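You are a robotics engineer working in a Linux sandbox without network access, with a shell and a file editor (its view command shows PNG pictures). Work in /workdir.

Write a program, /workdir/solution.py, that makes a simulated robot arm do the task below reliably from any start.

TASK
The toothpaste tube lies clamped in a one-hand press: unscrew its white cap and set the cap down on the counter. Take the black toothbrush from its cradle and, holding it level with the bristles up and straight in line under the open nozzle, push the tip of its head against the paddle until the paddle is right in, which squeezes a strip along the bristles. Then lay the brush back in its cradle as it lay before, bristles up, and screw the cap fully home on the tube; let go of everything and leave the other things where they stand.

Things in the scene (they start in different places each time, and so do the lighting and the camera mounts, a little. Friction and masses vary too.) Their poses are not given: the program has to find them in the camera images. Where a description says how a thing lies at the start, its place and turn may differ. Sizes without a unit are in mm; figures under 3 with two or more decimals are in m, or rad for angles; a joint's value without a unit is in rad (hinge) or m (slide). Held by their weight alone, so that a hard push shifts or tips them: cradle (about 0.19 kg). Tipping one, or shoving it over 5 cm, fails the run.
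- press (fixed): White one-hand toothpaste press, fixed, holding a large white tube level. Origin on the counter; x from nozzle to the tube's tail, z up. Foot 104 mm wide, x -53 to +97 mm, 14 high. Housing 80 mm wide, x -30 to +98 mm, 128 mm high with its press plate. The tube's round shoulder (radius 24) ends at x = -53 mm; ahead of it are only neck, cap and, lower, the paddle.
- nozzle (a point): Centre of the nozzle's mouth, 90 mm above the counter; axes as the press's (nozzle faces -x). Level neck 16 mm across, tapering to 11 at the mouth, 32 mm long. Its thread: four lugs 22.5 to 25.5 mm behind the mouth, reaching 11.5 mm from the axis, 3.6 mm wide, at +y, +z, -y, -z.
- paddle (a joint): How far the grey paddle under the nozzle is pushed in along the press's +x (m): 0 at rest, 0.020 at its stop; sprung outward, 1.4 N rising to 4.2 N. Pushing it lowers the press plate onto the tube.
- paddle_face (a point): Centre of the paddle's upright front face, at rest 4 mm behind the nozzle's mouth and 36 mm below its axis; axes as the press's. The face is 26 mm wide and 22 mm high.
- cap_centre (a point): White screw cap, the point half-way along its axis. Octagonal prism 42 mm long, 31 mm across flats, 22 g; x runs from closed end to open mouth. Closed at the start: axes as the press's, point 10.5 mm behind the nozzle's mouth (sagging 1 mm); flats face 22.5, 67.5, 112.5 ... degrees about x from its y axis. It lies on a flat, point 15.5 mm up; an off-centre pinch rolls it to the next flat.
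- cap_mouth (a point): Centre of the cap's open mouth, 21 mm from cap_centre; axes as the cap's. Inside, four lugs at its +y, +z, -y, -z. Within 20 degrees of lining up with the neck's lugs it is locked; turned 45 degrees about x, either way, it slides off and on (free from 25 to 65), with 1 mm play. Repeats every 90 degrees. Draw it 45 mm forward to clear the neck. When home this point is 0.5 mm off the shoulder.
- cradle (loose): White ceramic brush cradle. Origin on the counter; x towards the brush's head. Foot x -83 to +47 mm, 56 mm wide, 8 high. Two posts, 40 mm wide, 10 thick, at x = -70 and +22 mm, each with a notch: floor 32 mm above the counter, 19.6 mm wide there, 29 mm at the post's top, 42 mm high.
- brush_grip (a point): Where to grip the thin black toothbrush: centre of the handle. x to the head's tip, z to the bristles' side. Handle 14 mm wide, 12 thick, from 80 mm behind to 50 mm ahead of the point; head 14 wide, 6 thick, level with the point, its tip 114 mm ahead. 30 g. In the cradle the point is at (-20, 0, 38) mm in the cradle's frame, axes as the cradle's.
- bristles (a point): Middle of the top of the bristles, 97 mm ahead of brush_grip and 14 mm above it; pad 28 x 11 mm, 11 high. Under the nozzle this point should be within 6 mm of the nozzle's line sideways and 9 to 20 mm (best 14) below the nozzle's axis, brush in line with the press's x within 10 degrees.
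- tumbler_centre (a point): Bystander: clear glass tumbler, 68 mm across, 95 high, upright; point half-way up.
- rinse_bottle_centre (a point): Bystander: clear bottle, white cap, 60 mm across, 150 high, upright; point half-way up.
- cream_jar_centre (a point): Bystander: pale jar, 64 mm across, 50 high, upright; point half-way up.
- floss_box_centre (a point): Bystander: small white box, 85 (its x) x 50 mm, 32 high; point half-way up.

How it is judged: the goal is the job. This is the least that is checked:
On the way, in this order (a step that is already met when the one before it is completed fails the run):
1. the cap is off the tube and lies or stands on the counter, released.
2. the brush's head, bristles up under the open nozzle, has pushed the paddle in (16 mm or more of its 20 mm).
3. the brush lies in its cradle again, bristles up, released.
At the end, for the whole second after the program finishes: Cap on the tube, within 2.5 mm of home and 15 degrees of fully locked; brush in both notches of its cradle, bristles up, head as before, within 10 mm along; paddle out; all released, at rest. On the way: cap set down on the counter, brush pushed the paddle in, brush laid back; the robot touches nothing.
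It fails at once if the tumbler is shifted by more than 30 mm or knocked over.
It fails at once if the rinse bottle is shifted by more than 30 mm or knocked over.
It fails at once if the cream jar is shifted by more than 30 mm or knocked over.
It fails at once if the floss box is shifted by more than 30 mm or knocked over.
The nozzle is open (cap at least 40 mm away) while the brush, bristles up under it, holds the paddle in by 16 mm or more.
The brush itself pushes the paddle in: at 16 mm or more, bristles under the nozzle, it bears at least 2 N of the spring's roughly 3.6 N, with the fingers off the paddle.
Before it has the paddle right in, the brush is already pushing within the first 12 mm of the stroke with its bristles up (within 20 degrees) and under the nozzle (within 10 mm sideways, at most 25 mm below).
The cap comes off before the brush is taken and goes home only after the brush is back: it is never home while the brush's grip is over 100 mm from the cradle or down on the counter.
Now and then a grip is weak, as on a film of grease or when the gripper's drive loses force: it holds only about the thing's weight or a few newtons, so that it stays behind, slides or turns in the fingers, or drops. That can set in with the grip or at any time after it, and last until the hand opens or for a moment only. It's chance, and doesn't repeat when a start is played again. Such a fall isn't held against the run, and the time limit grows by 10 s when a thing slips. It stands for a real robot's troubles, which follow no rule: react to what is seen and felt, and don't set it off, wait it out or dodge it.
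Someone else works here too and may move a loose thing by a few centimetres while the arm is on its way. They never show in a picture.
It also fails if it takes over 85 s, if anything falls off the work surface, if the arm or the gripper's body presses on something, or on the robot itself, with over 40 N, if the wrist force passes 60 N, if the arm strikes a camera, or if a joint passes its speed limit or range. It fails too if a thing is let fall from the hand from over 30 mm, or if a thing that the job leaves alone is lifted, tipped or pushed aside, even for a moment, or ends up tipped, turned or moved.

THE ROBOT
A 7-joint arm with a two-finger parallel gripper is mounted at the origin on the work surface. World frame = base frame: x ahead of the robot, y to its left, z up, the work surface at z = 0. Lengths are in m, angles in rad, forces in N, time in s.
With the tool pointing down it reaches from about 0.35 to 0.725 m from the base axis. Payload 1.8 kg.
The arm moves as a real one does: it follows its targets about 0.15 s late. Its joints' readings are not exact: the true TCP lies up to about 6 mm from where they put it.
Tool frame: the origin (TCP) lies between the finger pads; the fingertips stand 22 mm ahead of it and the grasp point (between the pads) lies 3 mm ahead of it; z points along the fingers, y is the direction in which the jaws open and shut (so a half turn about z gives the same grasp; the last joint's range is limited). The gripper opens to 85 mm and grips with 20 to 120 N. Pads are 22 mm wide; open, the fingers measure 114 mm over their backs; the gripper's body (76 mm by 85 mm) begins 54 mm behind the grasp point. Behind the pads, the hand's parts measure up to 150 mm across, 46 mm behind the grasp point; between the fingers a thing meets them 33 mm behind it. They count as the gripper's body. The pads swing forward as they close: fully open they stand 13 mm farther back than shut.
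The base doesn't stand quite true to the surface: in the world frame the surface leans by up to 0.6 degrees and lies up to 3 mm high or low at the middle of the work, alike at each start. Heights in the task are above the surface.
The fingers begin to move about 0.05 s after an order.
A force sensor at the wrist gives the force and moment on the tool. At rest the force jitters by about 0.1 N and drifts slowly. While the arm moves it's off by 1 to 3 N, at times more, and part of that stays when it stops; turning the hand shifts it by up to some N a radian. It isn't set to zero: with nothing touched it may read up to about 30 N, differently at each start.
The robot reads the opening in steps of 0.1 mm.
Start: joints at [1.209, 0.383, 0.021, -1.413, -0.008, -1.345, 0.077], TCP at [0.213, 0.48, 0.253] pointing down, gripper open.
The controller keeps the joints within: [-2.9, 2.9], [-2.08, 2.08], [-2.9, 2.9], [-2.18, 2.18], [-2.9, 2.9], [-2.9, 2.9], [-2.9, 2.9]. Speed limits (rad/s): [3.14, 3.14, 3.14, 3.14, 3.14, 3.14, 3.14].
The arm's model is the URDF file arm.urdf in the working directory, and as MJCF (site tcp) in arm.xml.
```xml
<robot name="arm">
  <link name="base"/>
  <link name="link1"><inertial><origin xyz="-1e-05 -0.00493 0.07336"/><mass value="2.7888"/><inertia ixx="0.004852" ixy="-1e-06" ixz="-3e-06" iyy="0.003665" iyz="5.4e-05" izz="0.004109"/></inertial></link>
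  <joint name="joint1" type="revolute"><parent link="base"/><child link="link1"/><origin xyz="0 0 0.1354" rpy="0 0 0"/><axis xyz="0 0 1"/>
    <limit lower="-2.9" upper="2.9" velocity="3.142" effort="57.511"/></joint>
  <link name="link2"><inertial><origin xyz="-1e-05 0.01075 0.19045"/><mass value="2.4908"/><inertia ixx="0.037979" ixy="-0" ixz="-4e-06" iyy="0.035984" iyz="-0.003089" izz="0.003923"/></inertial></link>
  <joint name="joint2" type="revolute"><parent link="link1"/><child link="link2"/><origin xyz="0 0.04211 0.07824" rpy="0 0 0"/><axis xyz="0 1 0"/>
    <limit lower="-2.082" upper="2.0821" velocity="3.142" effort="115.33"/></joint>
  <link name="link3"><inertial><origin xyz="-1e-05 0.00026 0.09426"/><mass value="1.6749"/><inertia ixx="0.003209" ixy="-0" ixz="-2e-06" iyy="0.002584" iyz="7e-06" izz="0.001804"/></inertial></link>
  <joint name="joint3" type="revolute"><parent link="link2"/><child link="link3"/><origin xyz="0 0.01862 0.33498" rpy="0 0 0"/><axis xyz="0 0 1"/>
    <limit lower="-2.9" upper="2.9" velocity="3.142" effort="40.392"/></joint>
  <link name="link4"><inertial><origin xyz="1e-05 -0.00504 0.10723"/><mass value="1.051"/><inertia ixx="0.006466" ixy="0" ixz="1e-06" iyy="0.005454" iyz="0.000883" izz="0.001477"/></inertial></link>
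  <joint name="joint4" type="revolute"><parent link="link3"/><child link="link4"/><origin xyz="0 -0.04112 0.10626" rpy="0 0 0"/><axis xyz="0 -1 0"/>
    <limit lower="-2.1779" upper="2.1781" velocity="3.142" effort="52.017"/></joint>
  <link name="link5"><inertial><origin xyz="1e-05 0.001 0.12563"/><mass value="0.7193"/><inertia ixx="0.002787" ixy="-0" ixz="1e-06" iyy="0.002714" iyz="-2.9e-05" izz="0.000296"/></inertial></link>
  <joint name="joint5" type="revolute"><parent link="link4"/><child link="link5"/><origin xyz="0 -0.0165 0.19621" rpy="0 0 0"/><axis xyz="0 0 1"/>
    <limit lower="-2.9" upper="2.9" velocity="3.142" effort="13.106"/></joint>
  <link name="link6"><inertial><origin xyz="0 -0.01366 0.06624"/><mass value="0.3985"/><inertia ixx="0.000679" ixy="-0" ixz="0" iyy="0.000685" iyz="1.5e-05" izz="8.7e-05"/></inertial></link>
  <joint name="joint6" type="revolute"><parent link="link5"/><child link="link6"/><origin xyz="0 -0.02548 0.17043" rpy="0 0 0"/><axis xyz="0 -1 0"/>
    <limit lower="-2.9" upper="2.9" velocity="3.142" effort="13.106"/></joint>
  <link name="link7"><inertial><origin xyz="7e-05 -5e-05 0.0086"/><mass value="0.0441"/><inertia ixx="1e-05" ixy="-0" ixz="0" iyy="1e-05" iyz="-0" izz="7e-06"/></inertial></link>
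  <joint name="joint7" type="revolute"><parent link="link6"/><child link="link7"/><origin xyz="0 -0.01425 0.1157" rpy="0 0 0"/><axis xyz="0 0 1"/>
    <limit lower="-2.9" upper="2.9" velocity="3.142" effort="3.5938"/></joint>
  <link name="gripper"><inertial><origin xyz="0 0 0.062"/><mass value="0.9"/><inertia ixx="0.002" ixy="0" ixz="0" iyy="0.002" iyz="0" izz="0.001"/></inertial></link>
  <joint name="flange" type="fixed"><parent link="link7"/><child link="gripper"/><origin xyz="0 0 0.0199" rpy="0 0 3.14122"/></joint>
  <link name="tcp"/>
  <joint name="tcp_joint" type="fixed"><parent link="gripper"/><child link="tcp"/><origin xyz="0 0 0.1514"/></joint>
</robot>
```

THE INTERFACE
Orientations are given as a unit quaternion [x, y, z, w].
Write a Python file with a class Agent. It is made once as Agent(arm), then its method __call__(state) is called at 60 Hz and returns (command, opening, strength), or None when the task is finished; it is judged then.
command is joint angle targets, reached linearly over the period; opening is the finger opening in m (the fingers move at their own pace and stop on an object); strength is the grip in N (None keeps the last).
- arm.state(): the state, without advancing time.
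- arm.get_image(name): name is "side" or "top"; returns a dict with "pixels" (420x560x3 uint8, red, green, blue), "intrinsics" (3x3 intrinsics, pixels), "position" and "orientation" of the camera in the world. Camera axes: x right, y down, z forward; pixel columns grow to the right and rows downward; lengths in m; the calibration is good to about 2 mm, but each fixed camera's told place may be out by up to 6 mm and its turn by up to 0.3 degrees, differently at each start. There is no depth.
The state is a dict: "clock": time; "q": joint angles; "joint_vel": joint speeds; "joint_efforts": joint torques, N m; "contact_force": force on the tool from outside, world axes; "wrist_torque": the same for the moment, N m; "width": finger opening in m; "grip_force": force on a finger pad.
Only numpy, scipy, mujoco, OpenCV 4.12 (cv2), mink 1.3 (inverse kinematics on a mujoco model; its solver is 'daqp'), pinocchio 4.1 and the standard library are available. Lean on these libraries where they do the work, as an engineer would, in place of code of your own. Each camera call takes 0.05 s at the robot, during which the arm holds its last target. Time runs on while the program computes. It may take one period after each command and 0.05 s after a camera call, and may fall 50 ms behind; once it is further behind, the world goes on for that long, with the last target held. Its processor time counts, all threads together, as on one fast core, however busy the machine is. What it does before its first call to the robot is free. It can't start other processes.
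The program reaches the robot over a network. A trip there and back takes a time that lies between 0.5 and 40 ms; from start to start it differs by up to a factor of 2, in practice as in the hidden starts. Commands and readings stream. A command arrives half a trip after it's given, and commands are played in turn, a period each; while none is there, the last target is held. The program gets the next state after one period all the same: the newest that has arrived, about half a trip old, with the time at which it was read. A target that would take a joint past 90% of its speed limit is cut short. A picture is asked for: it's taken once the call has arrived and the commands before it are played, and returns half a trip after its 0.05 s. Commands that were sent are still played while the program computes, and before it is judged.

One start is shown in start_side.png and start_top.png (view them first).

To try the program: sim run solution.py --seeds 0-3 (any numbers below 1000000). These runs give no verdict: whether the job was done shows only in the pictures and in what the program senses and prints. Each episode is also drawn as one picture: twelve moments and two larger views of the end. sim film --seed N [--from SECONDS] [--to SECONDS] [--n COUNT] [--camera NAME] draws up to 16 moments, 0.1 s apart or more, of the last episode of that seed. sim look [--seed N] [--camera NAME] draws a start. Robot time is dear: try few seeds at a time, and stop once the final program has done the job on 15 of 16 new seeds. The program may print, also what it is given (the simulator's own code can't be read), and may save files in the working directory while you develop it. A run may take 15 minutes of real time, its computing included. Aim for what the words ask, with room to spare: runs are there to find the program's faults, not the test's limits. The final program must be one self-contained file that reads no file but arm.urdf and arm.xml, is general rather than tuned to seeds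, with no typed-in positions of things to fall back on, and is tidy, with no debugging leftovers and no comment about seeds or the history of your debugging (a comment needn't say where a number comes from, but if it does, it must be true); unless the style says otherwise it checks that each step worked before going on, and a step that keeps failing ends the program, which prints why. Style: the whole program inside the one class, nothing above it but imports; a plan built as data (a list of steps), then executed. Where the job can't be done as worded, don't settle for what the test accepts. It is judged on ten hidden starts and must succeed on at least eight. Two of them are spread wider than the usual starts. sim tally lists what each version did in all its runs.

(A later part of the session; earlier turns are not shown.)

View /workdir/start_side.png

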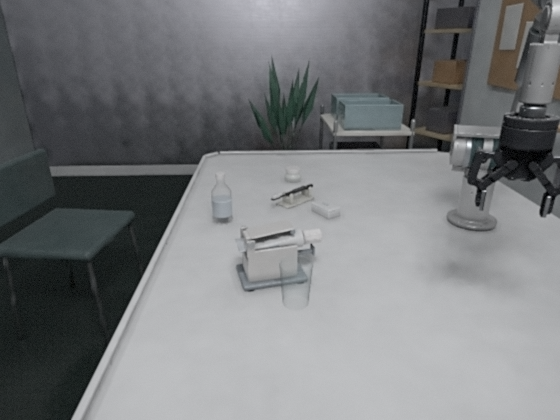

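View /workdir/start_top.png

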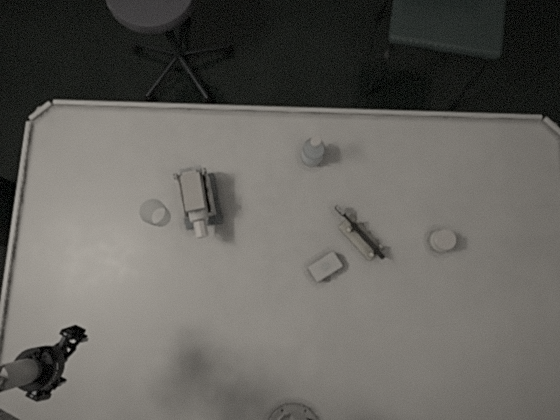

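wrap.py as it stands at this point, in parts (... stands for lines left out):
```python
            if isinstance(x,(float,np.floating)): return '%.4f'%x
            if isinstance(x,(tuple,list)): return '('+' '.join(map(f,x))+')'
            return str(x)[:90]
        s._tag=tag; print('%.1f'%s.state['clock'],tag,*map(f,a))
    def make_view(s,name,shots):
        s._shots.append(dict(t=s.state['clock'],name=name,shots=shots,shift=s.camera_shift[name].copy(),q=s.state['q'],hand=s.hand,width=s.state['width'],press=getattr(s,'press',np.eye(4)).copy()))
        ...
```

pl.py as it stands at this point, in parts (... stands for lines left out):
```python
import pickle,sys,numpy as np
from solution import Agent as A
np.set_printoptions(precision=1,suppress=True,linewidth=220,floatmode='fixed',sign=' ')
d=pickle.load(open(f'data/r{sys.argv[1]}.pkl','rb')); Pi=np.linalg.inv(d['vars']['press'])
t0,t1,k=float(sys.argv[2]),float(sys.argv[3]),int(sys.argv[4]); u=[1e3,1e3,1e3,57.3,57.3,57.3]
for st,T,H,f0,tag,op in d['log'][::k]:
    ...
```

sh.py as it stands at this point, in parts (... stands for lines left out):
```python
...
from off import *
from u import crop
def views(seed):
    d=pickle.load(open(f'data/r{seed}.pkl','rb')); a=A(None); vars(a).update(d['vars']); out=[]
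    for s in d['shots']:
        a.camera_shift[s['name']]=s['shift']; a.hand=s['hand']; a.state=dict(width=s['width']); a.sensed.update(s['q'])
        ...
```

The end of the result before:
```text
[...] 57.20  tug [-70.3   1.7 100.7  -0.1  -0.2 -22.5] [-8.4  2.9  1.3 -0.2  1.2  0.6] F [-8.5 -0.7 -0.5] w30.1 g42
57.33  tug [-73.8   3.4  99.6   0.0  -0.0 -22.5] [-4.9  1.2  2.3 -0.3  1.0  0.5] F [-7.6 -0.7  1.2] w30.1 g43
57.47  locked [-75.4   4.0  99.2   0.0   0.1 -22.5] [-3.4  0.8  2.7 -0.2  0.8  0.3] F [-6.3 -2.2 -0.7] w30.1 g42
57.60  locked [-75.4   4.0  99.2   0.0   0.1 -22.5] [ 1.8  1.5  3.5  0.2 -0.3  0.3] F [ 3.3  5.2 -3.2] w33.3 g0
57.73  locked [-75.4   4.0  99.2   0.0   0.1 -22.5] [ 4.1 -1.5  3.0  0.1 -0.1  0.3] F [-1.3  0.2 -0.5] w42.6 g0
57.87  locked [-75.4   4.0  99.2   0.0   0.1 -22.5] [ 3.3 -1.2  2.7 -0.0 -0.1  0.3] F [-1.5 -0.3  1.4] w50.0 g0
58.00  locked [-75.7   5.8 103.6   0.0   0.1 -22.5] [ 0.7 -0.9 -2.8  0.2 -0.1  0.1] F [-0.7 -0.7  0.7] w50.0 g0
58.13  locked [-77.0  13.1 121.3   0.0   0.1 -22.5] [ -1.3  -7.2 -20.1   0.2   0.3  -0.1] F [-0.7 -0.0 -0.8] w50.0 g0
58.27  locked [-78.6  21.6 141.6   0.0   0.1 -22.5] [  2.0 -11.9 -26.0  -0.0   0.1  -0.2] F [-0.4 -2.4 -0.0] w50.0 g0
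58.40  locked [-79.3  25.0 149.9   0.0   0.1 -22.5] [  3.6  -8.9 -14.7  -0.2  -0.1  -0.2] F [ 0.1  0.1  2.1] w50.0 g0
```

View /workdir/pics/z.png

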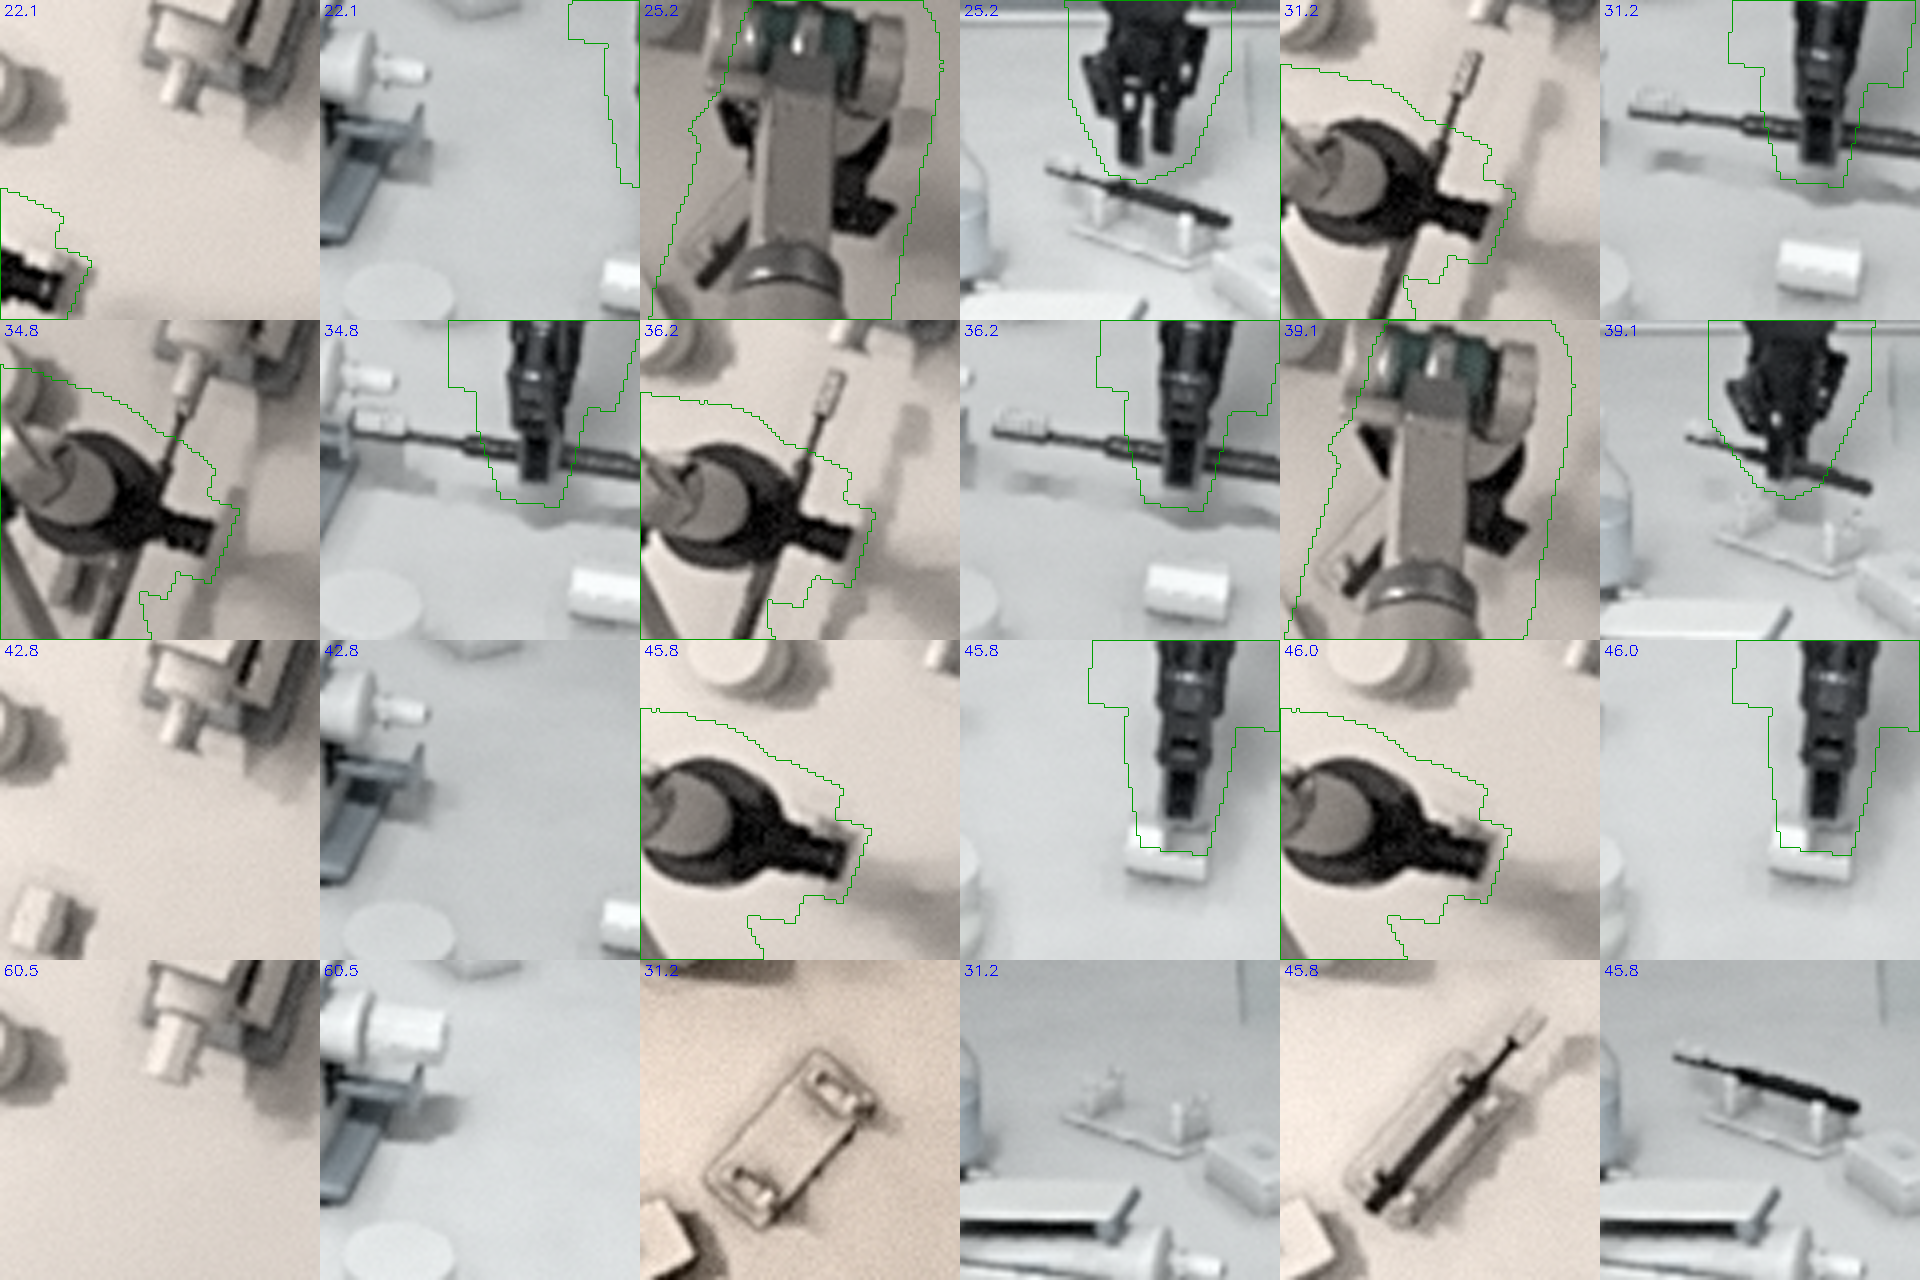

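```bash
cd /workdir; cat > ed.py <<'E'
import re
class F:
    def __init__(s,f='solution.py'): s.f=f; s.t=open(f).read()
    def rep(s,a,b):
        assert s.t.count(a)==1,(s.t.count(a),a); s.t=s.t.replace(a,b)
    def fn(s,name,new):
        a=s.t.index(f'    def {name}('); m=re.search(r'\n\n    (def |@|# ---)',s.t[a:]); b=a+m.start()+1 if m else len(s.t)
        s.t=s.t[:a]+new.lstrip('\n')+s.t[b+(0 if new else 1):]
    def save(s): open(s.f,'w').write(s.t)
E
python - <<'E'
from ed import F
f=F()
f.rep("CAP_GRIP = (-0.004,","CAP_GRIP = (-0.005,")
f.fn('lock_cap','''
    def lock_cap(self):
        """Pushes the cap home and turns it. Unless all felt as it should, a tug with a fresh grip proves the lock."""
        # A cap that rolled to the next flat meets the neck's lugs: it goes home on the first turn, locks on the next.
        for _ in range(2):
            before = (yield from self.slide(0.008, 0.012, 3.5, patience=0.3))[-1, 0]
            self.note(' home', self.cap_offset()*1e3, self.force())  #DBG
            roll = -np.sign(self.coords(self.target)[5]) * self.TWIST
            yield from self.twist(2 * roll, push=3)
            home = self.cap_offset()[0]
            self.note(' turned', self.cap_offset()*1e3, self.state["width"], self.weakest_grip)  #DBG
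            if home - before < 0.005:
                break
        locked = abs(home) < 0.004 and abs(home - before) < 0.002 and self.weakest_grip > 15
        if not locked:
            yield from self.unwind()
            yield from self.grip_cap_on_neck(roll, -0.001)
            locked = yield from self.tug()
        self.require(locked, "the cap is not locked")
        yield from self.unwind()
        self.note(' locked', self.cap_offset()*1e3, self.force() @ self.press[:3, :3], self.state["width"], self.coords(self.hand)[5]*57.3)  #DBG
        yield from self.release(0.05)
        yield from self.move(self.target @ self.pose(-0.004, 0, 0.055), settle=False)
''')
f.fn('tug','''
    def tug(self):
        """Pulls at the cap and pushes it home again; returns whether it held."""
        free = self.cap_offset()[0] - 0.008
        path = yield from self.slide(free, 0.02, 5.5, patience=0.4)
        self.note(' tug', path[-1]*1e3, self.force() @ self.press[:3, :3])  #DBG
        yield from self.unwind()
        yield from self.slide(0.008, 0.012, 3.5, patience=0.5)
        return path[-1, 0] > free
''')
f.rep('''    def close(self, speed):''','''    def unwind(self):
        """Takes the strain out of the arm, so that the hand does not spring away when it lets go."""
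        relaxed = self.coords(self.hand)
        relaxed[5] = self.coords(self.target)[5]
        yield from self.move(self.pose(*relaxed), settle=False)
        yield from self.wait(0.2)

    def close(self, speed):''')
f.rep('''            yield from self.slide(0, 0.02, 3)
''','''            yield from self.unwind()
            yield from self.slide(0, 0.012, 3, patience=0.3)
            yield from self.unwind()
''')
f.rep('''            yield from self.slide(-0.038, 0.025, 6)''','''            yield from self.unwind()
            yield from self.slide(-0.042, 0.025, 6)''')
f.rep("or self.weakest_grip < 15:\n                break","or self.state[\"grip_force\"] < 15:\n                break")
f.rep('''        self.register(1, self.relative(self.press, self.hand)[1])
        width, self.opening = self.state["width"], 0.058
''','''        yield from self.unwind()
        self.register(1, self.relative(self.press, self.hand)[1])
        width, self.opening = self.state["width"], 0.058
''')
f.rep("self.close(0.04), self.wait(0.25)","self.close(0.04), self.wait(0.1)")
f.rep('''        yield from self.move(self.press @ self.pose(-0.052, 0, 0.097), settle=False)
''','''        yield from self.wait(0.1)
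''')
f.rep('''            yield from self.release(0.048)
            yield from self.move(self.on_neck(0), settle=False)
''','''            yield from self.move(self.on_neck(0), settle=False)
''')
f.fn('still_there','''
    def moved(self, thing, pose):
        """Whether the thing, now under the hand, has shifted in the side view since it was last found."""
        before = self.last_seen[thing]
        _, now = yield from self.look()
        pixels = np.int32(self.outline(thing, before, pose).pixels.round())
        mask = cv2.dilate(cv2.fillConvexPoly(np.zeros_like(now.shade), cv2.convexHull(pixels), 1), np.ones((5, 5)))
        mask *= ~(before.hidden | now.hidden)
        if mask.sum() < 40:
            self.note(' blind', thing)  #DBG
            return False
        (x, y, w, h), reach = cv2.boundingRect(np.uint8(mask)), 30
        patch = np.s_[y:y + h, x:x + w]
        around = np.pad(now.slope, [(reach, reach)] * 2 + [(0, 0)])[y:y + h + 2 * reach, x:x + w + 2 * reach]
        template = before.slope[patch] * mask[patch][..., None]
        energy = cv2.matchTemplate((around ** 2).sum(axis=2), mask[patch], cv2.TM_CCORR) + (template ** 2).sum()
        likeness = 2 * cv2.matchTemplate(around, template, cv2.TM_CCORR) / energy
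        in_place = likeness[reach - 1:reach + 2, reach - 1:reach + 2].max()
        self.note(' moved?', thing, in_place, likeness.max(), np.array(np.unravel_index(likeness.argmax(), likeness.shape)) - reach)  #DBG
        return in_place < 0.2 or in_place < likeness.max() - 0.05
''')
f.rep('self.require(self.still_there("cap", self.cap, (yield from self.look())),','self.require(not (yield from self.moved("cap", self.cap)),')
f.rep('self.require(self.still_there("brush", self.brush, (yield from self.look())),','self.require(not (yield from self.moved("brush", self.brush)),')
f.rep('self.still_there("cradle", self.cradle, (yield from self.look()))','self.require(not (yield from self.moved("cradle", self.cradle)), "the cradle has been moved")')
f.rep("(self.lay_brush_back, []),","(self.lay_brush_back, [self.present_brush]),")
f.rep("        self.neck_line = np.zeros(2)\n","        self.neck_line = np.zeros(2)\n        self.last_seen = {}\n")
f.rep("hover = self.cap_grasp() @ self.pose(z=0.045)\n        yield from self.move(self.raised(0.17), self.above(hover, 0.1), hover)","hover = self.cap_grasp() @ self.pose(z=0.06)\n        yield from self.move(self.raised(0.17), self.above(hover, 0.085), hover, settle=False)")
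f.rep('''        top, _ = yield from self.look()
        self.brush = self.spot_brush(top)''','''        top, self.last_seen["brush"] = yield from self.look()
        self.brush = self.spot_brush(top)''')
f.rep('''        down = self.cradle @ self.pose(*self.BRUSH_SEAT) @ self.brush_grip
''','''        self.spot_cradle(self.views)
        self.brush = self.cradle @ self.pose(*self.BRUSH_SEAT)
        down = self.brush @ self.brush_grip
''')
f.rep("self.above(down, 0.035))","self.above(down, 0.04), settle=False)")
f.rep("self.above(grasp, 0.045))","self.above(grasp, 0.045), settle=False)")
f.rep("yield from self.move(self.raised(0.13))","yield from self.move(self.raised(0.13), settle=False)")
f.rep("yield from self.move(self.raised(0.15))","yield from self.move(self.raised(0.15), settle=False)")
f.rep('''        views = self.changes(views)
''','''        self.last_seen["cap"] = views[1]
        views = self.changes(views)
''')
f.rep('''            if score > 0.25:
                self.cap = pose
                return pose
''','''            if score > 0.25:
                self.note(' top only', *[(s, np.linalg.inv(self.cap) @ p) for s, p in [self.fit("cap", views[:1], pose, [-.003, .003], [-.003, .003], None, [0])]])  #DBG
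                # Where the hand left the cap is known better than the cameras can tell.
                if np.linalg.norm(self.relative(self.cap, pose)[:2]) > 0.012:
                    self.cap = pose
                return self.cap
''')
f.rep('''    def changes(self''','''    def spot_cradle(self, views):
        """Notes the empty cradle's pose anew if it has been moved."""
        top, self.last_seen["cradle"] = views
        guesses = [self.cradle @ self.pose(yaw=yaw) for yaw in np.arange(-0.6, 0.61, 0.06)]
        _, rough = self.search("cradle", [top], guesses, 0.06, 0.003, stride=3)[0]
        score, seen = self.fit("cradle", [top], rough, [0], [0], None, [0])
        as_left, near = self.fit("cradle", [top], self.cradle, [0], [0], None, [0])
        self.note(' spot cradle', as_left, np.linalg.inv(self.cradle) @ near, score, np.linalg.inv(self.cradle) @ seen)  #DBG
        if score > as_left + 0.04:
            self.cradle = seen

    def changes(self''')
f.fn('spot_brush','''
    def spot_brush(self, top):
        """The brush's pose, from the dark blobs of the top view."""
        z = self.press[2, 3] + self.BRUSH_SEAT[2]
        _, labels, stats, _ = cv2.connectedComponentsWithStats(np.uint8(top.shade < 0.6))
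        guesses = []
        for label in np.flatnonzero((stats[:, cv2.CC_STAT_AREA] > 50) & (stats[:, cv2.CC_STAT_AREA] < 1200)):
            rows, columns = np.nonzero(labels == label)
            rays = np.c_[columns, rows, np.ones(len(rows))] @ np.linalg.inv(top.matrix[:, :3]).T
            points = (top.eye + rays * (z - top.eye[2]) / rays[:, 2:])[:, :2]
            centre = points.mean(axis=0)
            if np.hypot(*centre) < 0.8 and np.hypot(*(centre - self.place(self.press, [0.03, 0, 0])[:2])) > 0.09:
                dx, dy = np.linalg.eigh(np.cov(points.T))[1][:, 1]
                guesses += [self.pose(*centre, z, np.arctan2(dy, dx) + turn) for turn in np.arange(-0.15, 0.16, 0.05)]
        self.require(guesses, "the brush is not to be seen")
        _, rough = self.search("brush", [top], guesses, 0.045, 0.003, stride=2)[0]
        # The head is at the thin end.
        flanks = [(x, y, 0) for x in np.arange(0.054, 0.079, 0.004) for y in (-0.005, 0.005)]
        hits = []
        for turn in (0, np.pi):
            score, pose = self.fit("brush", [top], rough @ self.pose(yaw=turn), [-0.02, 0, 0.02], [0], None, [0])
            pixels = self.project(top, self.place(pose, [flanks, np.negative(flanks)]))
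            neck, tail = cv2.remap(top.shade, pixels, None, cv2.INTER_LINEAR).mean(axis=1)
            hits.append((score + 0.3 * (neck - tail), pose))
        score, pose = max(hits, key=lambda hit: hit[0])
        self.note(' spot brush', [h[0] for h in hits], pose)  #DBG
        self.require(score > 0.25, "the brush is not to be seen")
        return pose
''')
f.fn('measure_brush_grip','''
    def measure_brush_grip(self):
        self.views = yield from self.look()
        if self.holds(self.BRUSH_WIDTH):
            expected = self.hand @ np.linalg.inv(self.brush_grip)
            guesses = [expected @ self.pose(pitch=pitch) for pitch in np.arange(-1.5, 1.51, 0.05)]
            _, rough = self.search("brush", self.views[1:], guesses, 0.018, 0.003, stride=3, plane=[0, 2])[0]
            score, seen = self.fit("brush", self.views[1:], rough, [-0.015, 0, 0.015], None, [0], None, [0])
            self.note(' in hand', score, np.linalg.inv(expected) @ seen, self.weakest_grip)  #DBG
            if score > 0.13:
                self.brush_grip = np.linalg.inv(seen) @ self.hand
''')
f.fn('search','''
    def search(self, thing, views, guesses, reach, spacing, stride, plane=(0, 1)):
        """Slides each guess over a grid along two of its own axes; returns its best (score, pose), best first."""
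        steps = np.arange(-reach, reach + 1e-6, spacing)
        grid = np.stack(np.meshgrid(steps, steps), -1).reshape(-1, 2)
        hits = []
        for guess in guesses:
            offsets, scores = grid @ guess[:3, plane].T, 0
            for view in views:
                outline = self.outline(thing, view, guess, stride)
                shifts = self.project(view, guess[:3, 3] + offsets) - self.project(view, guess[:3, 3])
                scores += self.match(view, outline, shifts[:, None] + outline.pixels) / len(views)
            hits.append((scores.max(), self.pose(*offsets[scores.argmax()]) @ guess))
        return sorted(hits, key=lambda hit: -hit[0])
''')
f.rep("        grip = self.brush_grip\n","")
f.save()
w=F('wrap.py')
w.t=w.t[:w.t.index('    def make_view')]+'''    def _put(s,k,v): _pk.dump((k,v),s._f); s._f.flush()
    def make_view(s,name,shots):
        if not hasattr(s,'_f'):
            tag='%08d'%(abs(int(shots[0]['position'][0]*1e8))); print('TAG',tag); s._f=open('data/g%s.pkl'%tag,'wb')
        s._put('shots',dict(t=s.state['clock'],tag=s._step,name=name,shots=shots,shift=s.camera_shift[name].copy(),q=s.state['q'],hand=s.hand,width=s.state['width']))
        s._put('vars',{k:v for k,v in vars(s).items() if isinstance(v,np.ndarray)})
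        return super().make_view(name,shots)
    def __call__(s,st):
        r=super().__call__(st)
        s._put('log',(st,s.target.copy(),s.hand,s.force_zero,s._tag,s.opening))
        return r
'''
w.rep("        s._tag=tag;","        if tag[0]!=' ': s._step=tag; s._tag=tag; return\n        s._tag=tag;")
w.save()
open('u.py','a').write('''
def run(seed):
    d=dict(log=[],shots=[],vars=[]); f=open(f'data/r{seed}.pkl','rb')
    while 1:
        try: k,v=pickle.load(f)
        except Exception: break
        d[k].append(v)
    d['allvars']=d['vars']; d['vars']=d['vars'][-1]; return d
''')
p=F('pl.py'); p.rep("pickle.load(open(f'data/r{sys.argv[1]}.pkl','rb'))","__import__('u').run(sys.argv[1])"); p.save()
p=F('sh.py'); p.rep("pickle.load(open(f'data/r{seed}.pkl','rb'))","__import__('u').run(seed)"); p.save()
E
OMP_NUM_THREADS=1 python off.py | cut -c1-90; df -h . | tail -1; ./go.sh 1,3,4,5,6,7
```

```text
0 survey  spot brush (0.188 0.460) [573.2, -202.8, 38.0, 21.0, 0.0, 0.0]  press 0.603 [660
1 survey  spot brush (0.213 0.427) [598.1, 177.3, 38.0, -8.6, 0.0, 0.0]  press 0.592 [574.
2 survey  spot brush (0.259 0.488) [601.5, -123.6, 38.0, -41.0, 0.0, 0.0]  press 0.592 [64
3 survey  spot brush (0.261 0.478) [572.0, 248.9, 38.0, -31.4, 0.0, 0.0]  press 0.576 [631
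4 survey  spot brush (0.193 0.384) [600.9, -111.8, 38.0, -29.9, 0.0, 0.0]  press 0.523 [64
5 survey  spot brush (0.196 0.411) [590.5, 297.3, 38.0, -42.3, 0.0, 0.0]  press 0.560 [527
6 survey  spot brush (0.189 0.309) [500.4, -136.0, 38.0, -14.9, 0.0, 0.0]  press 0.529 [56
7 survey  spot brush (0.187 0.417) [644.9, 103.0, 38.0, 29.5, 0.0, 0.0]  press 0.571 [509.
8 survey  spot brush (0.254 0.491) [556.4, -215.5, 38.0, -11.5, 0.0, 0.0]  press 0.513 [52
9 survey  spot brush (0.232 0.454) [569.9, 195.1, 38.0, 38.1, 0.0, 0.0]  press 0.551 [538.
10 survey  spot brush (0.209 0.428) [573.4, -206.8, 38.0, 31.5, 0.0, 0.0]  press 0.557 [61
11 survey  spot brush (0.240 0.454) [446.0, -230.9, 38.0, -33.5, 0.0, 0.0]  press 0.558 [5
12 survey  spot brush (0.173 0.450) [555.8, 158.5, 38.0, -36.3, 0.0, 0.0]  press 0.602 [50
13 survey  spot brush (0.171 0.405) [642.3, 145.6, 38.0, -46.1, 0.0, 0.0]  press 0.564 [54
14 survey  spot brush (0.214 0.445) [554.8, 109.4, 38.0, 19.9, 0.0, 0.0]  press 0.614 [532
15 survey  spot brush (0.145 0.358) [583.6, -227.6, 38.0, -14.6, 0.0, 0.0]  press 0.553 [5
16 survey  spot brush (0.230 0.438) [580.4, 69.6, 38.0, 32.5, 0.0, 0.0]  press 0.576 [704.
17 survey  spot brush (0.169 0.414) [594.6, -189.2, 38.0, 10.7, 0.0, 0.0]  press 0.586 [59
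18 survey  spot brush (0.210 0.401) [488.9, 134.1, 38.0, 6.5, 0.0, 0.0]  press 0.597 [558.
19 survey  spot brush (0.190 0.433) [521.3, 303.5, 38.0, 3.6, 0.0, 0.0]  press 0.568 [681.
20 survey  spot brush (0.223 0.402) [611.9, 107.8, 38.0, 45.1, 0.0, 0.0]  press 0.577 [520
21 survey  spot brush (0.210 0.400) [529.5, -48.6, 38.0, -35.6, 0.0, 0.0]  press 0.591 [68
22 survey  spot brush (0.214 0.439) [538.8, 209.4, 38.0, 30.5, 0.0, 0.0]  press 0.578 [612
23 survey  spot brush (0.244 0.453) [591.4, -90.0, 38.0, -26.2, 0.0, 0.0]  press 0.584 [64
/dev/vda        252G  2.7G   79G   4% /
seed 1: ran (57.65 s, 1.88 s of it while the program computed)
  peaks (forces smoothed over 0.04 s; joint_speed as a share of its limit): {'wrist_N': 10.59, 'joint_speed': 0.63}
  printed:
    TAG 33871325
    0.3  spot brush (0.2127 0.4289) [598.2, 177.3, 38.0, -8.6, 0.0, 0.0]
    0.3  press 0.5893 [575.3, -295.8, 0.0, 19.5, 0.0, 0.0] park [372.4, -441.8, 0.0, 19.5, 0.0, 0.0]
    6.1  register 2 0.0001
    9.6  register 0 -0.0009
    12.6  register 1 -0.0130
    12.6  width 0.0469
    15.1  gripped 0.0311 39.4306 [0.15, 0.0, -0.67]
    18.6  drawn [-52.43, -5.38, -0.22] 39.3034 0.0311
    21.4  deeper 0.0003 [0.51, -0.74] 39.3034
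    22.9  spot brush (0.2165 0.4233) [601.8, 164.8, 38.1, -8.6, 0.0, 0.0]
    22.9  brush [601.8, 164.8, 38.1, -8.6, 0.0, 0.0]
    25.4  moved? brush 0.9903 0.9903 [0, 0]
    27.1  gripped 0.0132 42.6054 [-0.08, 0.22, 1.19]
    30.2  in hand 0.2372 [3.0, -0.0, 3.2, -0.0, 0.2, 0.0] 42.4257
    33.0  pushed [19.71, -1.91, 0.26, 2.05, 10.84, -3.24] [-8.28, -0.25, 1.35] 42.4257
    35.1  in hand 0.2350 [0.8, -0.0, -0.1, 0.0, -0.2, 0.0] 42.4126
    35.1  spot cradle 0.4086 [-0.4, 4.4, 0.0, -0.6, 0.0, 0.0] 0.4340 [-0.6, -2.8, 0.0, -0.1, 0.0, 0.0]
    37.8  moved? cradle 0.8195 0.8195 [0, 0]
    39.4  laid 0.0032 42.4126
    40.9  spot cap 0.4878 [6.0, 9.7, 0.0, -0.2, 0.0, 0.0]
    40.9  top only (0.4595 [3.5, 1.4, 0.0, 5.3, 0.0, 0.0])
    43.4  spot brush (0.2027 0.4083) [598.1, 164.0, 38.1, -8.1, 0.0, 0.0]
    43.4  brush error [-3.46, -1.3, 0.0, 8.95, 0.0, 0.0]
    43.7  moved? cap 0.9303 0.9303 [0, 0]
    45.5  gripped 0.0301 43.0081
    49.2  on [-10.45, 0.25, -0.2] 0.0301 42.7275
    50.6  home [0.67, -0.02, 0.1] [-6.94, 1.73, 0.65]
    52.4  turned [-0.17, 1.2, 1.71] 0.0301 42.1518
    52.9  locked [-0.17, 1.21, 1.64] [-3.39, -1.41, -0.42] 0.0301 -22.4584
    56.3  final 0.4349 [2.67, 0.0, 0.0, -0.0, 0.0, -0.0]
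    Done: brush pasted and back in its cradle, cap locked.
seed 3: ran (58.13 s, 2.08 s of it while the program computed)
  peaks (forces smoothed over 0.04 s; joint_speed as a share of its limit): {'wrist_N': 11.1, 'joint_speed': 0.68}
  printed:
    TAG 36407118
    0.3  spot brush (0.2622 0.4792) [572.2, 248.8, 38.0, -31.4, 0.0, 0.0]
    0.3  press 0.5779 [631.2, -270.2, 0.0, 3.3, 0.0, 0.0] park [365.6, -355.4, 0.0, 3.3, 0.0, 0.0]
    6.0  register 2 0.0004
    9.4  register 0 -0.0042
    12.4  register 1 -0.0010
    12.4  width 0.0475
    15.1  gripped 0.0309 40.7167 [0.37, -0.19, -0.84]
    18.9  drawn [-52.26, -0.54, -0.71] 40.5131 0.0309
    21.9  deeper -0.0000 [0.68, -1.65] 40.5131
    23.3  spot brush (0.2616 0.4793) [568.1, 247.6, 38.4, -31.3, 0.0, 0.0]
    23.3  brush [568.1, 247.6, 38.4, -31.3, 0.0, 0.0]
    25.8  moved? brush 0.9721 0.9721 [0, 0]
    27.5  gripped 0.0132 42.9719 [0.07, 0.05, 0.94]
    30.6  in hand 0.2979 [3.5, 0.0, 3.7, -0.0, -0.0, -0.0] 42.7677
    33.5  pushed [19.24, -3.79, 0.0, 15.52, 11.97, -7.68] [-8.9, 0.17, 1.34] 42.7456
    35.6  in hand 0.2896 [-0.9, 0.0, 0.5, -0.0, -0.1, 0.0] 42.7369
    35.6  spot cradle 0.4530 [-1.9, 3.9, 0.0, 0.7, 0.0, 0.0] 0.4972 [1.2, -6.6, 0.0, 0.8, 0.0, 0.0]
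    38.2  moved? cradle 0.7303 0.7303 [0, 0]
    39.7  laid 0.0129 42.7369
    41.1  spot cap 0.4855 [0.6, -1.7, 0.0, 3.1, 0.0, 0.0]
    41.1  top only (0.5449 [1.2, -2.0, 0.0, 1.6, 0.0, 0.0])
    43.6  spot brush (0.2586 0.4681) [565.1, 243.4, 38.4, -28.5, 0.0, 0.0]
    43.6  brush error [-1.61, 1.72, 0.0, 35.45, 0.0, 0.0]
    44.0  moved? cap 0.9613 0.9613 [0, 0]
    45.9  gripped 0.0301 42.9599
    49.7  on [-11.73, 0.22, -0.99] 0.0301 42.6936
    51.0  home [0.44, 0.85, -0.51] [-7.12, 1.65, 0.73]
    52.8  turned [0.04, -1.03, 1.49] 0.0301 42.4069
    53.2  locked [0.07, -0.89, 1.56] [-3.06, 0.38, -2.77] 0.0301 -22.4012
    56.8  final 0.4834 [4.44, 0.0, 0.0, -0.0, 0.0, -0.0]
    Done: brush pasted and back in its cradle, cap locked.
seed 4: ran (57.25 s, 1.96 s of it while the program computed)
  peaks (forces smoothed over 0.04 s; joint_speed as a share of its limit): {'wrist_N': 10.42, 'joint_speed': 0.52}
  printed:
    TAG 34126324
    0.3  spot brush (0.1921 0.3842) [600.8, -111.8, 38.0, -30.0, 0.0, 0.0]
    0.3  press 0.5226 [648.4, 130.0, 0.0, -17.4, 0.0, 0.0] park [497.5, 250.5, 0.0, -17.4, 0.0, 0.0]
    5.3  register 2 0.0032
    9.0  register 0 0.0053
    12.1  register 1 -0.0067
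    12.1  width 0.0477
    14.8  WEAK at grip
    16.1  gripped 0.0300 45.1953 [0.12, 0.28, -0.79]
    19.8  drawn [-52.39, -2.12, -2.58] 44.4263 0.0300
    22.7  deeper 0.0004 [0.21, -0.9] 44.4263
    24.2  spot brush (0.1913 0.3812) [604.1, -119.8, 41.2, -30.0, 0.0, 0.0]
    24.2  brush [604.1, -119.8, 41.2, -30.0, 0.0, 0.0]
    26.3  moved? brush 0.9798 0.9798 [0, 0]
    28.1  gripped 0.0130 43.0065 [-0.06, -0.24, 1.49]
    31.1  in hand 0.3129 [-0.7, 0.0, 1.4, -0.0, 0.8, 0.0] 42.7495
    33.9  pushed [20.52, 1.21, -0.93, -6.22, 10.75, 3.27] [-8.88, -0.48, 1.68] 42.7374
    35.8  in hand 0.3099 [0.8, 0.0, 0.1, -0.0, -0.0, 0.0] 42.6543
    35.8  spot cradle 0.4388 [1.1, 3.4, 0.0, 0.9, 0.0, 0.0] 0.4355 [-2.8, 3.1, 0.0, 0.4, 0.0, 0.0]
    38.2  moved? cradle 0.8955 0.8955 [0, 0]
    39.8  laid 0.0018 42.6543
    41.3  spot cap 0.4803 [0.3, 8.0, 0.0, 11.4, 0.0, 0.0]
    41.3  top only (0.5374 [0.1, 2.5, 0.0, 4.7, 0.0, 0.0])
    43.4  spot brush (0.1850 0.3741) [605.0, -118.6, 41.2, -29.3, 0.0, 0.0]
    43.4  brush error [0.21, 1.5, 0.0, 12.95, 0.0, 0.0]
    43.8  moved? cap 0.6044 0.6044 [-1, 1]
    45.6  gripped 0.0301 43.1548
    49.0  on [-11.82, 0.84, -0.81] 0.0301 42.8393
    50.3  home [0.26, 0.86, -1.05] [-6.76, -0.05, 3.32]
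    52.1  turned [0.46, 0.87, -0.27] 0.0301 42.6462
    52.5  locked [0.42, 1.04, -0.25] [-3.4, -0.72, 0.03] 0.0301 -22.4351
    55.9  final 0.4679 [4.31, 0.0, 0.0, 0.0, 0.0, -0.0]
    Done: brush pasted and back in its cradle, cap locked.
seed 5: ran (64.95 s, 2.05 s of it while the program computed)
  peaks (forces smoothed over 0.04 s; joint_speed as a share of its limit): {'wrist_N': 12.1, 'joint_speed': 0.78}
  printed:
    TAG 35046451
    0.3  spot brush (0.1963 0.4147) [590.6, 297.3, 38.0, -42.3, 0.0, 0.0]
    0.3  press 0.5610 [527.7, -285.5, 0.0, -9.3, 0.0, 0.0] park [338.7, -325.4, 0.0, -9.3, 0.0, 0.0]
    5.8  register 2 0.0005
    9.2  register 0 -0.0002
    12.1  register 1 -0.0054
    12.1  width 0.0474
    15.0  gripped 0.0307 17.5182 [-0.09, -0.42, -0.88]
    18.8  drawn [-52.37, -7.78, -1.98] 1.4302 0.0301
    22.0  deeper -0.0013 [0.06, -1.48] 1.4302
    23.4  spot brush (0.1909 0.4123) [589.5, 291.9, 38.5, -42.3, 0.0, 0.0]
    23.4  brush [589.5, 291.9, 38.5, -42.3, 0.0, 0.0]
    25.9  moved? brush 0.9659 0.9659 [0, 0]
    27.6  gripped 0.0132 42.9512 [-0.14, -0.33, 0.86]
    30.8  in hand 0.3079 [2.6, 0.0, 5.4, 0.0, 0.8, 0.0] 42.7829
    33.7  pushed [22.17, -2.19, -0.45, 7.31, 8.38, -1.95] [-8.54, 0.35, 1.29] 42.7644
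    35.7  in hand 0.2991 [-1.7, -0.0, 0.0, 0.0, -0.5, -0.0] 42.7564
    35.7  spot cradle 0.4250 [-0.1, 1.1, 0.0, -0.7, 0.0, 0.0] 0.4695 [5.8, -5.5, 0.0, 0.5, 0.0, 0.0]
    38.4  moved? cradle 0.7118 0.7118 [0, 0]
    39.8  laid 0.0055 42.7564
    41.3  spot cap 0.3943 [2.3, 17.8, 0.0, 0.4, 0.0, 0.0]
    41.3  top only (0.4114 [2.0, 13.8, 0.0, 9.6, 0.0, 0.0])
    43.7  spot brush (0.1788 0.4117) [587.4, 282.8, 38.5, -41.5, 0.0, 0.0]
    43.7  brush error [-1.31, -2.51, 0.0, 5.49, 0.0, 0.0]
    44.0  moved? cap 0.6902 0.6902 [1, 0]
    45.9  gripped 0.0301 43.1032
    49.9  on [-11.32, -0.28, -1.19] 0.0301 42.7663
    50.8  home [-3.3, -0.17, -0.88] [-5.44, 2.8, 1.47]
    52.6  turned [4.33, 0.46, -0.03] 0.0301 42.2676
    52.9  home [4.46, 0.31, -0.29] [-5.21, 2.39, 1.01]
    54.7  turned [4.61, -0.39, 0.81] 0.0301 42.2676
    58.1  tug [-2.31, 1.13, 0.6] [8.34, -1.64, -4.7]
    60.3  locked [-0.09, -0.17, -0.88] [-1.7, 0.23, 0.22] 0.0300 22.4648
    63.6  final 0.4153 [-0.72, 0.0, 0.0, -0.0, 0.0, -0.0]
    Done: brush pasted and back in its cradle, cap locked.
seed 6: ran (57.03 s, 1.93 s of it while the program computed)
  peaks (forces smoothed over 0.04 s; joint_speed as a share of its limit): {'wrist_N': 10.83, 'joint_speed': 0.56}
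  printed:
    TAG 37734282
    0.3  spot brush (0.1889 0.3093) [500.2, -136.0, 38.0, -15.0, 0.0, 0.0]
    0.3  press 0.5271 [568.2, 250.9, 0.0, -5.4, 0.0, 0.0] park [395.6, 337.4, 0.0, -5.4, 0.0, 0.0]
    5.1  register 2 0.0038
    9.1  register 0 0.0034
    12.1  register 1 -0.0043
    12.1  width 0.0476
    15.1  gripped 0.0300 45.0532 [-0.13, 0.22, -0.92]
    18.8  drawn [-52.36, 2.75, -1.61] 44.2224 0.0300
    21.8  deeper 0.0002 [1.25, -0.74] 44.2224
    23.3  spot brush (0.1871 0.3074) [503.5, -140.6, 41.8, -14.9, 0.0, 0.0]
    23.3  brush [503.5, -140.6, 41.8, -14.9, 0.0, 0.0]
    25.5  moved? brush 0.9913 0.9913 [0, 0]
    27.5  gripped 0.0130 43.4491 [0.1, 0.16, 2.22]
    30.5  in hand 0.2972 [-5.5, 0.0, -1.6, -0.0, 0.4, -0.0] 43.1411
    33.3  pushed [19.01, 1.04, -0.73, -5.12, 9.16, 2.56] [-8.44, -1.33, 1.71] 43.1334
    35.2  in hand 0.3016 [0.1, 0.0, -0.0, 0.0, -0.3, -0.0] 43.0348
    35.2  spot cradle 0.4310 [0.4, 3.6, 0.0, 0.1, 0.0, 0.0] 0.4345 [18.2, 3.8, 0.0, 0.9, 0.0, 0.0]
    37.7  moved? cradle 0.9217 0.9217 [0, 0]
    39.6  laid -0.0015 43.0348
    41.1  spot cap 0.4340 [-1.1, 1.2, 0.0, 0.6, 0.0, 0.0]
    41.1  top only (0.4400 [-1.1, 2.6, 0.0, -2.0, 0.0, 0.0])
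    43.4  spot brush (0.1976 0.3317) [509.0, -142.3, 41.8, -13.7, 0.0, 0.0]
    43.4  brush error [5.81, -0.17, 0.0, 21.71, 0.0, 0.0]
    43.6  moved? cap 0.9944 0.9944 [0, 0]
    45.5  gripped 0.0301 42.9905
    48.9  on [-11.67, 0.64, -0.27] 0.0301 42.6683
    50.2  home [-0.24, 1.01, -0.98] [-5.76, -2.05, 3.19]
    52.0  turned [0.12, -0.36, -0.25] 0.0301 42.5226
    52.5  locked [0.08, -0.22, -0.3] [-2.93, -0.73, 0.58] 0.0301 -22.4304
    55.7  final 0.3785 [2.66, -0.0, 0.0, 0.0, 0.0, -0.0]
    Done: brush pasted and back in its cradle, cap locked.
seed 7: ran (57.58 s, 2.08 s of it while the program computed)
  peaks (forces smoothed over 0.04 s; joint_speed as a share of its limit): {'wrist_N': 11.64, 'joint_speed': 0.7}
  printed:
    TAG 33777757
    0.3  spot brush (0.1829 0.4130) [645.2, 103.2, 38.0, 29.5, 0.0, 0.0]
    0.3  press 0.5716 [509.6, -228.8, 0.0, -11.0, 0.0, 0.0] park [265.0, -334.0, 0.0, -11.0, 0.0, 0.0]
    5.9  register 2 0.0005
    9.3  register 0 -0.0033
    12.4  register 1 -0.0043
    12.4  width 0.0475
    15.0  gripped 0.0301 44.6739 [-0.09, -0.05, -1.04]
    18.8  drawn [-52.23, 0.4, -1.1] 44.1570 0.0301
    21.8  deeper -0.0007 [2.12, -0.75] 44.1570
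    23.3  spot brush (0.1835 0.4115) [640.6, 99.2, 38.5, 29.6, 0.0, 0.0]
    23.3  brush [640.6, 99.2, 38.5, 29.6, 0.0, 0.0]
    25.7  moved? brush 0.9818 0.9818 [0, 0]
    27.3  gripped 0.0132 42.2786 [0.12, -0.08, 0.76]
    30.3  in hand 0.3340 [1.0, 0.0, 3.3, -0.0, 0.2, 0.0] 42.0637
    33.1  pushed [18.93, -2.42, -0.19, 4.13, 8.32, 1.27] [-8.5, 0.68, 0.91] 41.9609
    35.3  in hand 0.3274 [0.1, 0.0, -0.2, -0.0, 0.2, -0.0] 41.9004
    35.3  spot cradle 0.4671 [-8.0, 3.4, 0.0, 0.9, 0.0, 0.0] 0.4893 [-21.5, 4.0, 0.0, 1.0, 0.0, 0.0]
    37.8  moved? cradle 0.7423 0.7423 [0, 0]
    39.3  laid 0.0032 41.9004
    40.8  spot cap 0.4506 [3.5, -2.2, 0.0, -0.2, 0.0, 0.0]
    40.8  top only (0.5159 [3.9, -4.7, 0.0, 3.6, 0.0, 0.0])
    43.2  spot brush (0.1933 0.4049) [640.1, 101.6, 38.5, 30.4, 0.0, 0.0]
    43.2  brush error [0.83, 2.36, 0.0, 14.61, 0.0, 0.0]
    43.5  moved? cap 0.9815 0.9815 [0, 0]
    45.6  gripped 0.0301 43.2157
    49.3  on [-11.85, 1.64, -0.99] 0.0301 42.8666
    50.6  home [-1.01, 1.01, -1.25] [-6.47, 2.47, 1.89]
    52.4  turned [-0.96, 0.48, -0.31] 0.0301 42.7503
    52.9  locked [-0.96, 0.42, -0.33] [-4.38, -0.4, -0.91] 0.0301 -22.4595
    56.3  final 0.5396 [-0.09, 0.0, -0.0, 0.0, 0.0, 0.0]
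    Done: brush pasted and back in its cradle, cap locked.
seed 1 drawn, picture: /workdir/pics/film_49_1.png
seed 3 drawn, picture: /workdir/pics/film_49_3.png
seed 4 drawn, picture: /workdir/pics/film_49_4.png
seed 5 drawn, picture: /workdir/pics/film_49_5.png
seed 6 drawn, picture: /workdir/pics/film_49_6.png
seed 7 drawn, picture: /workdir/pics/film_49_7.png
6 run
```

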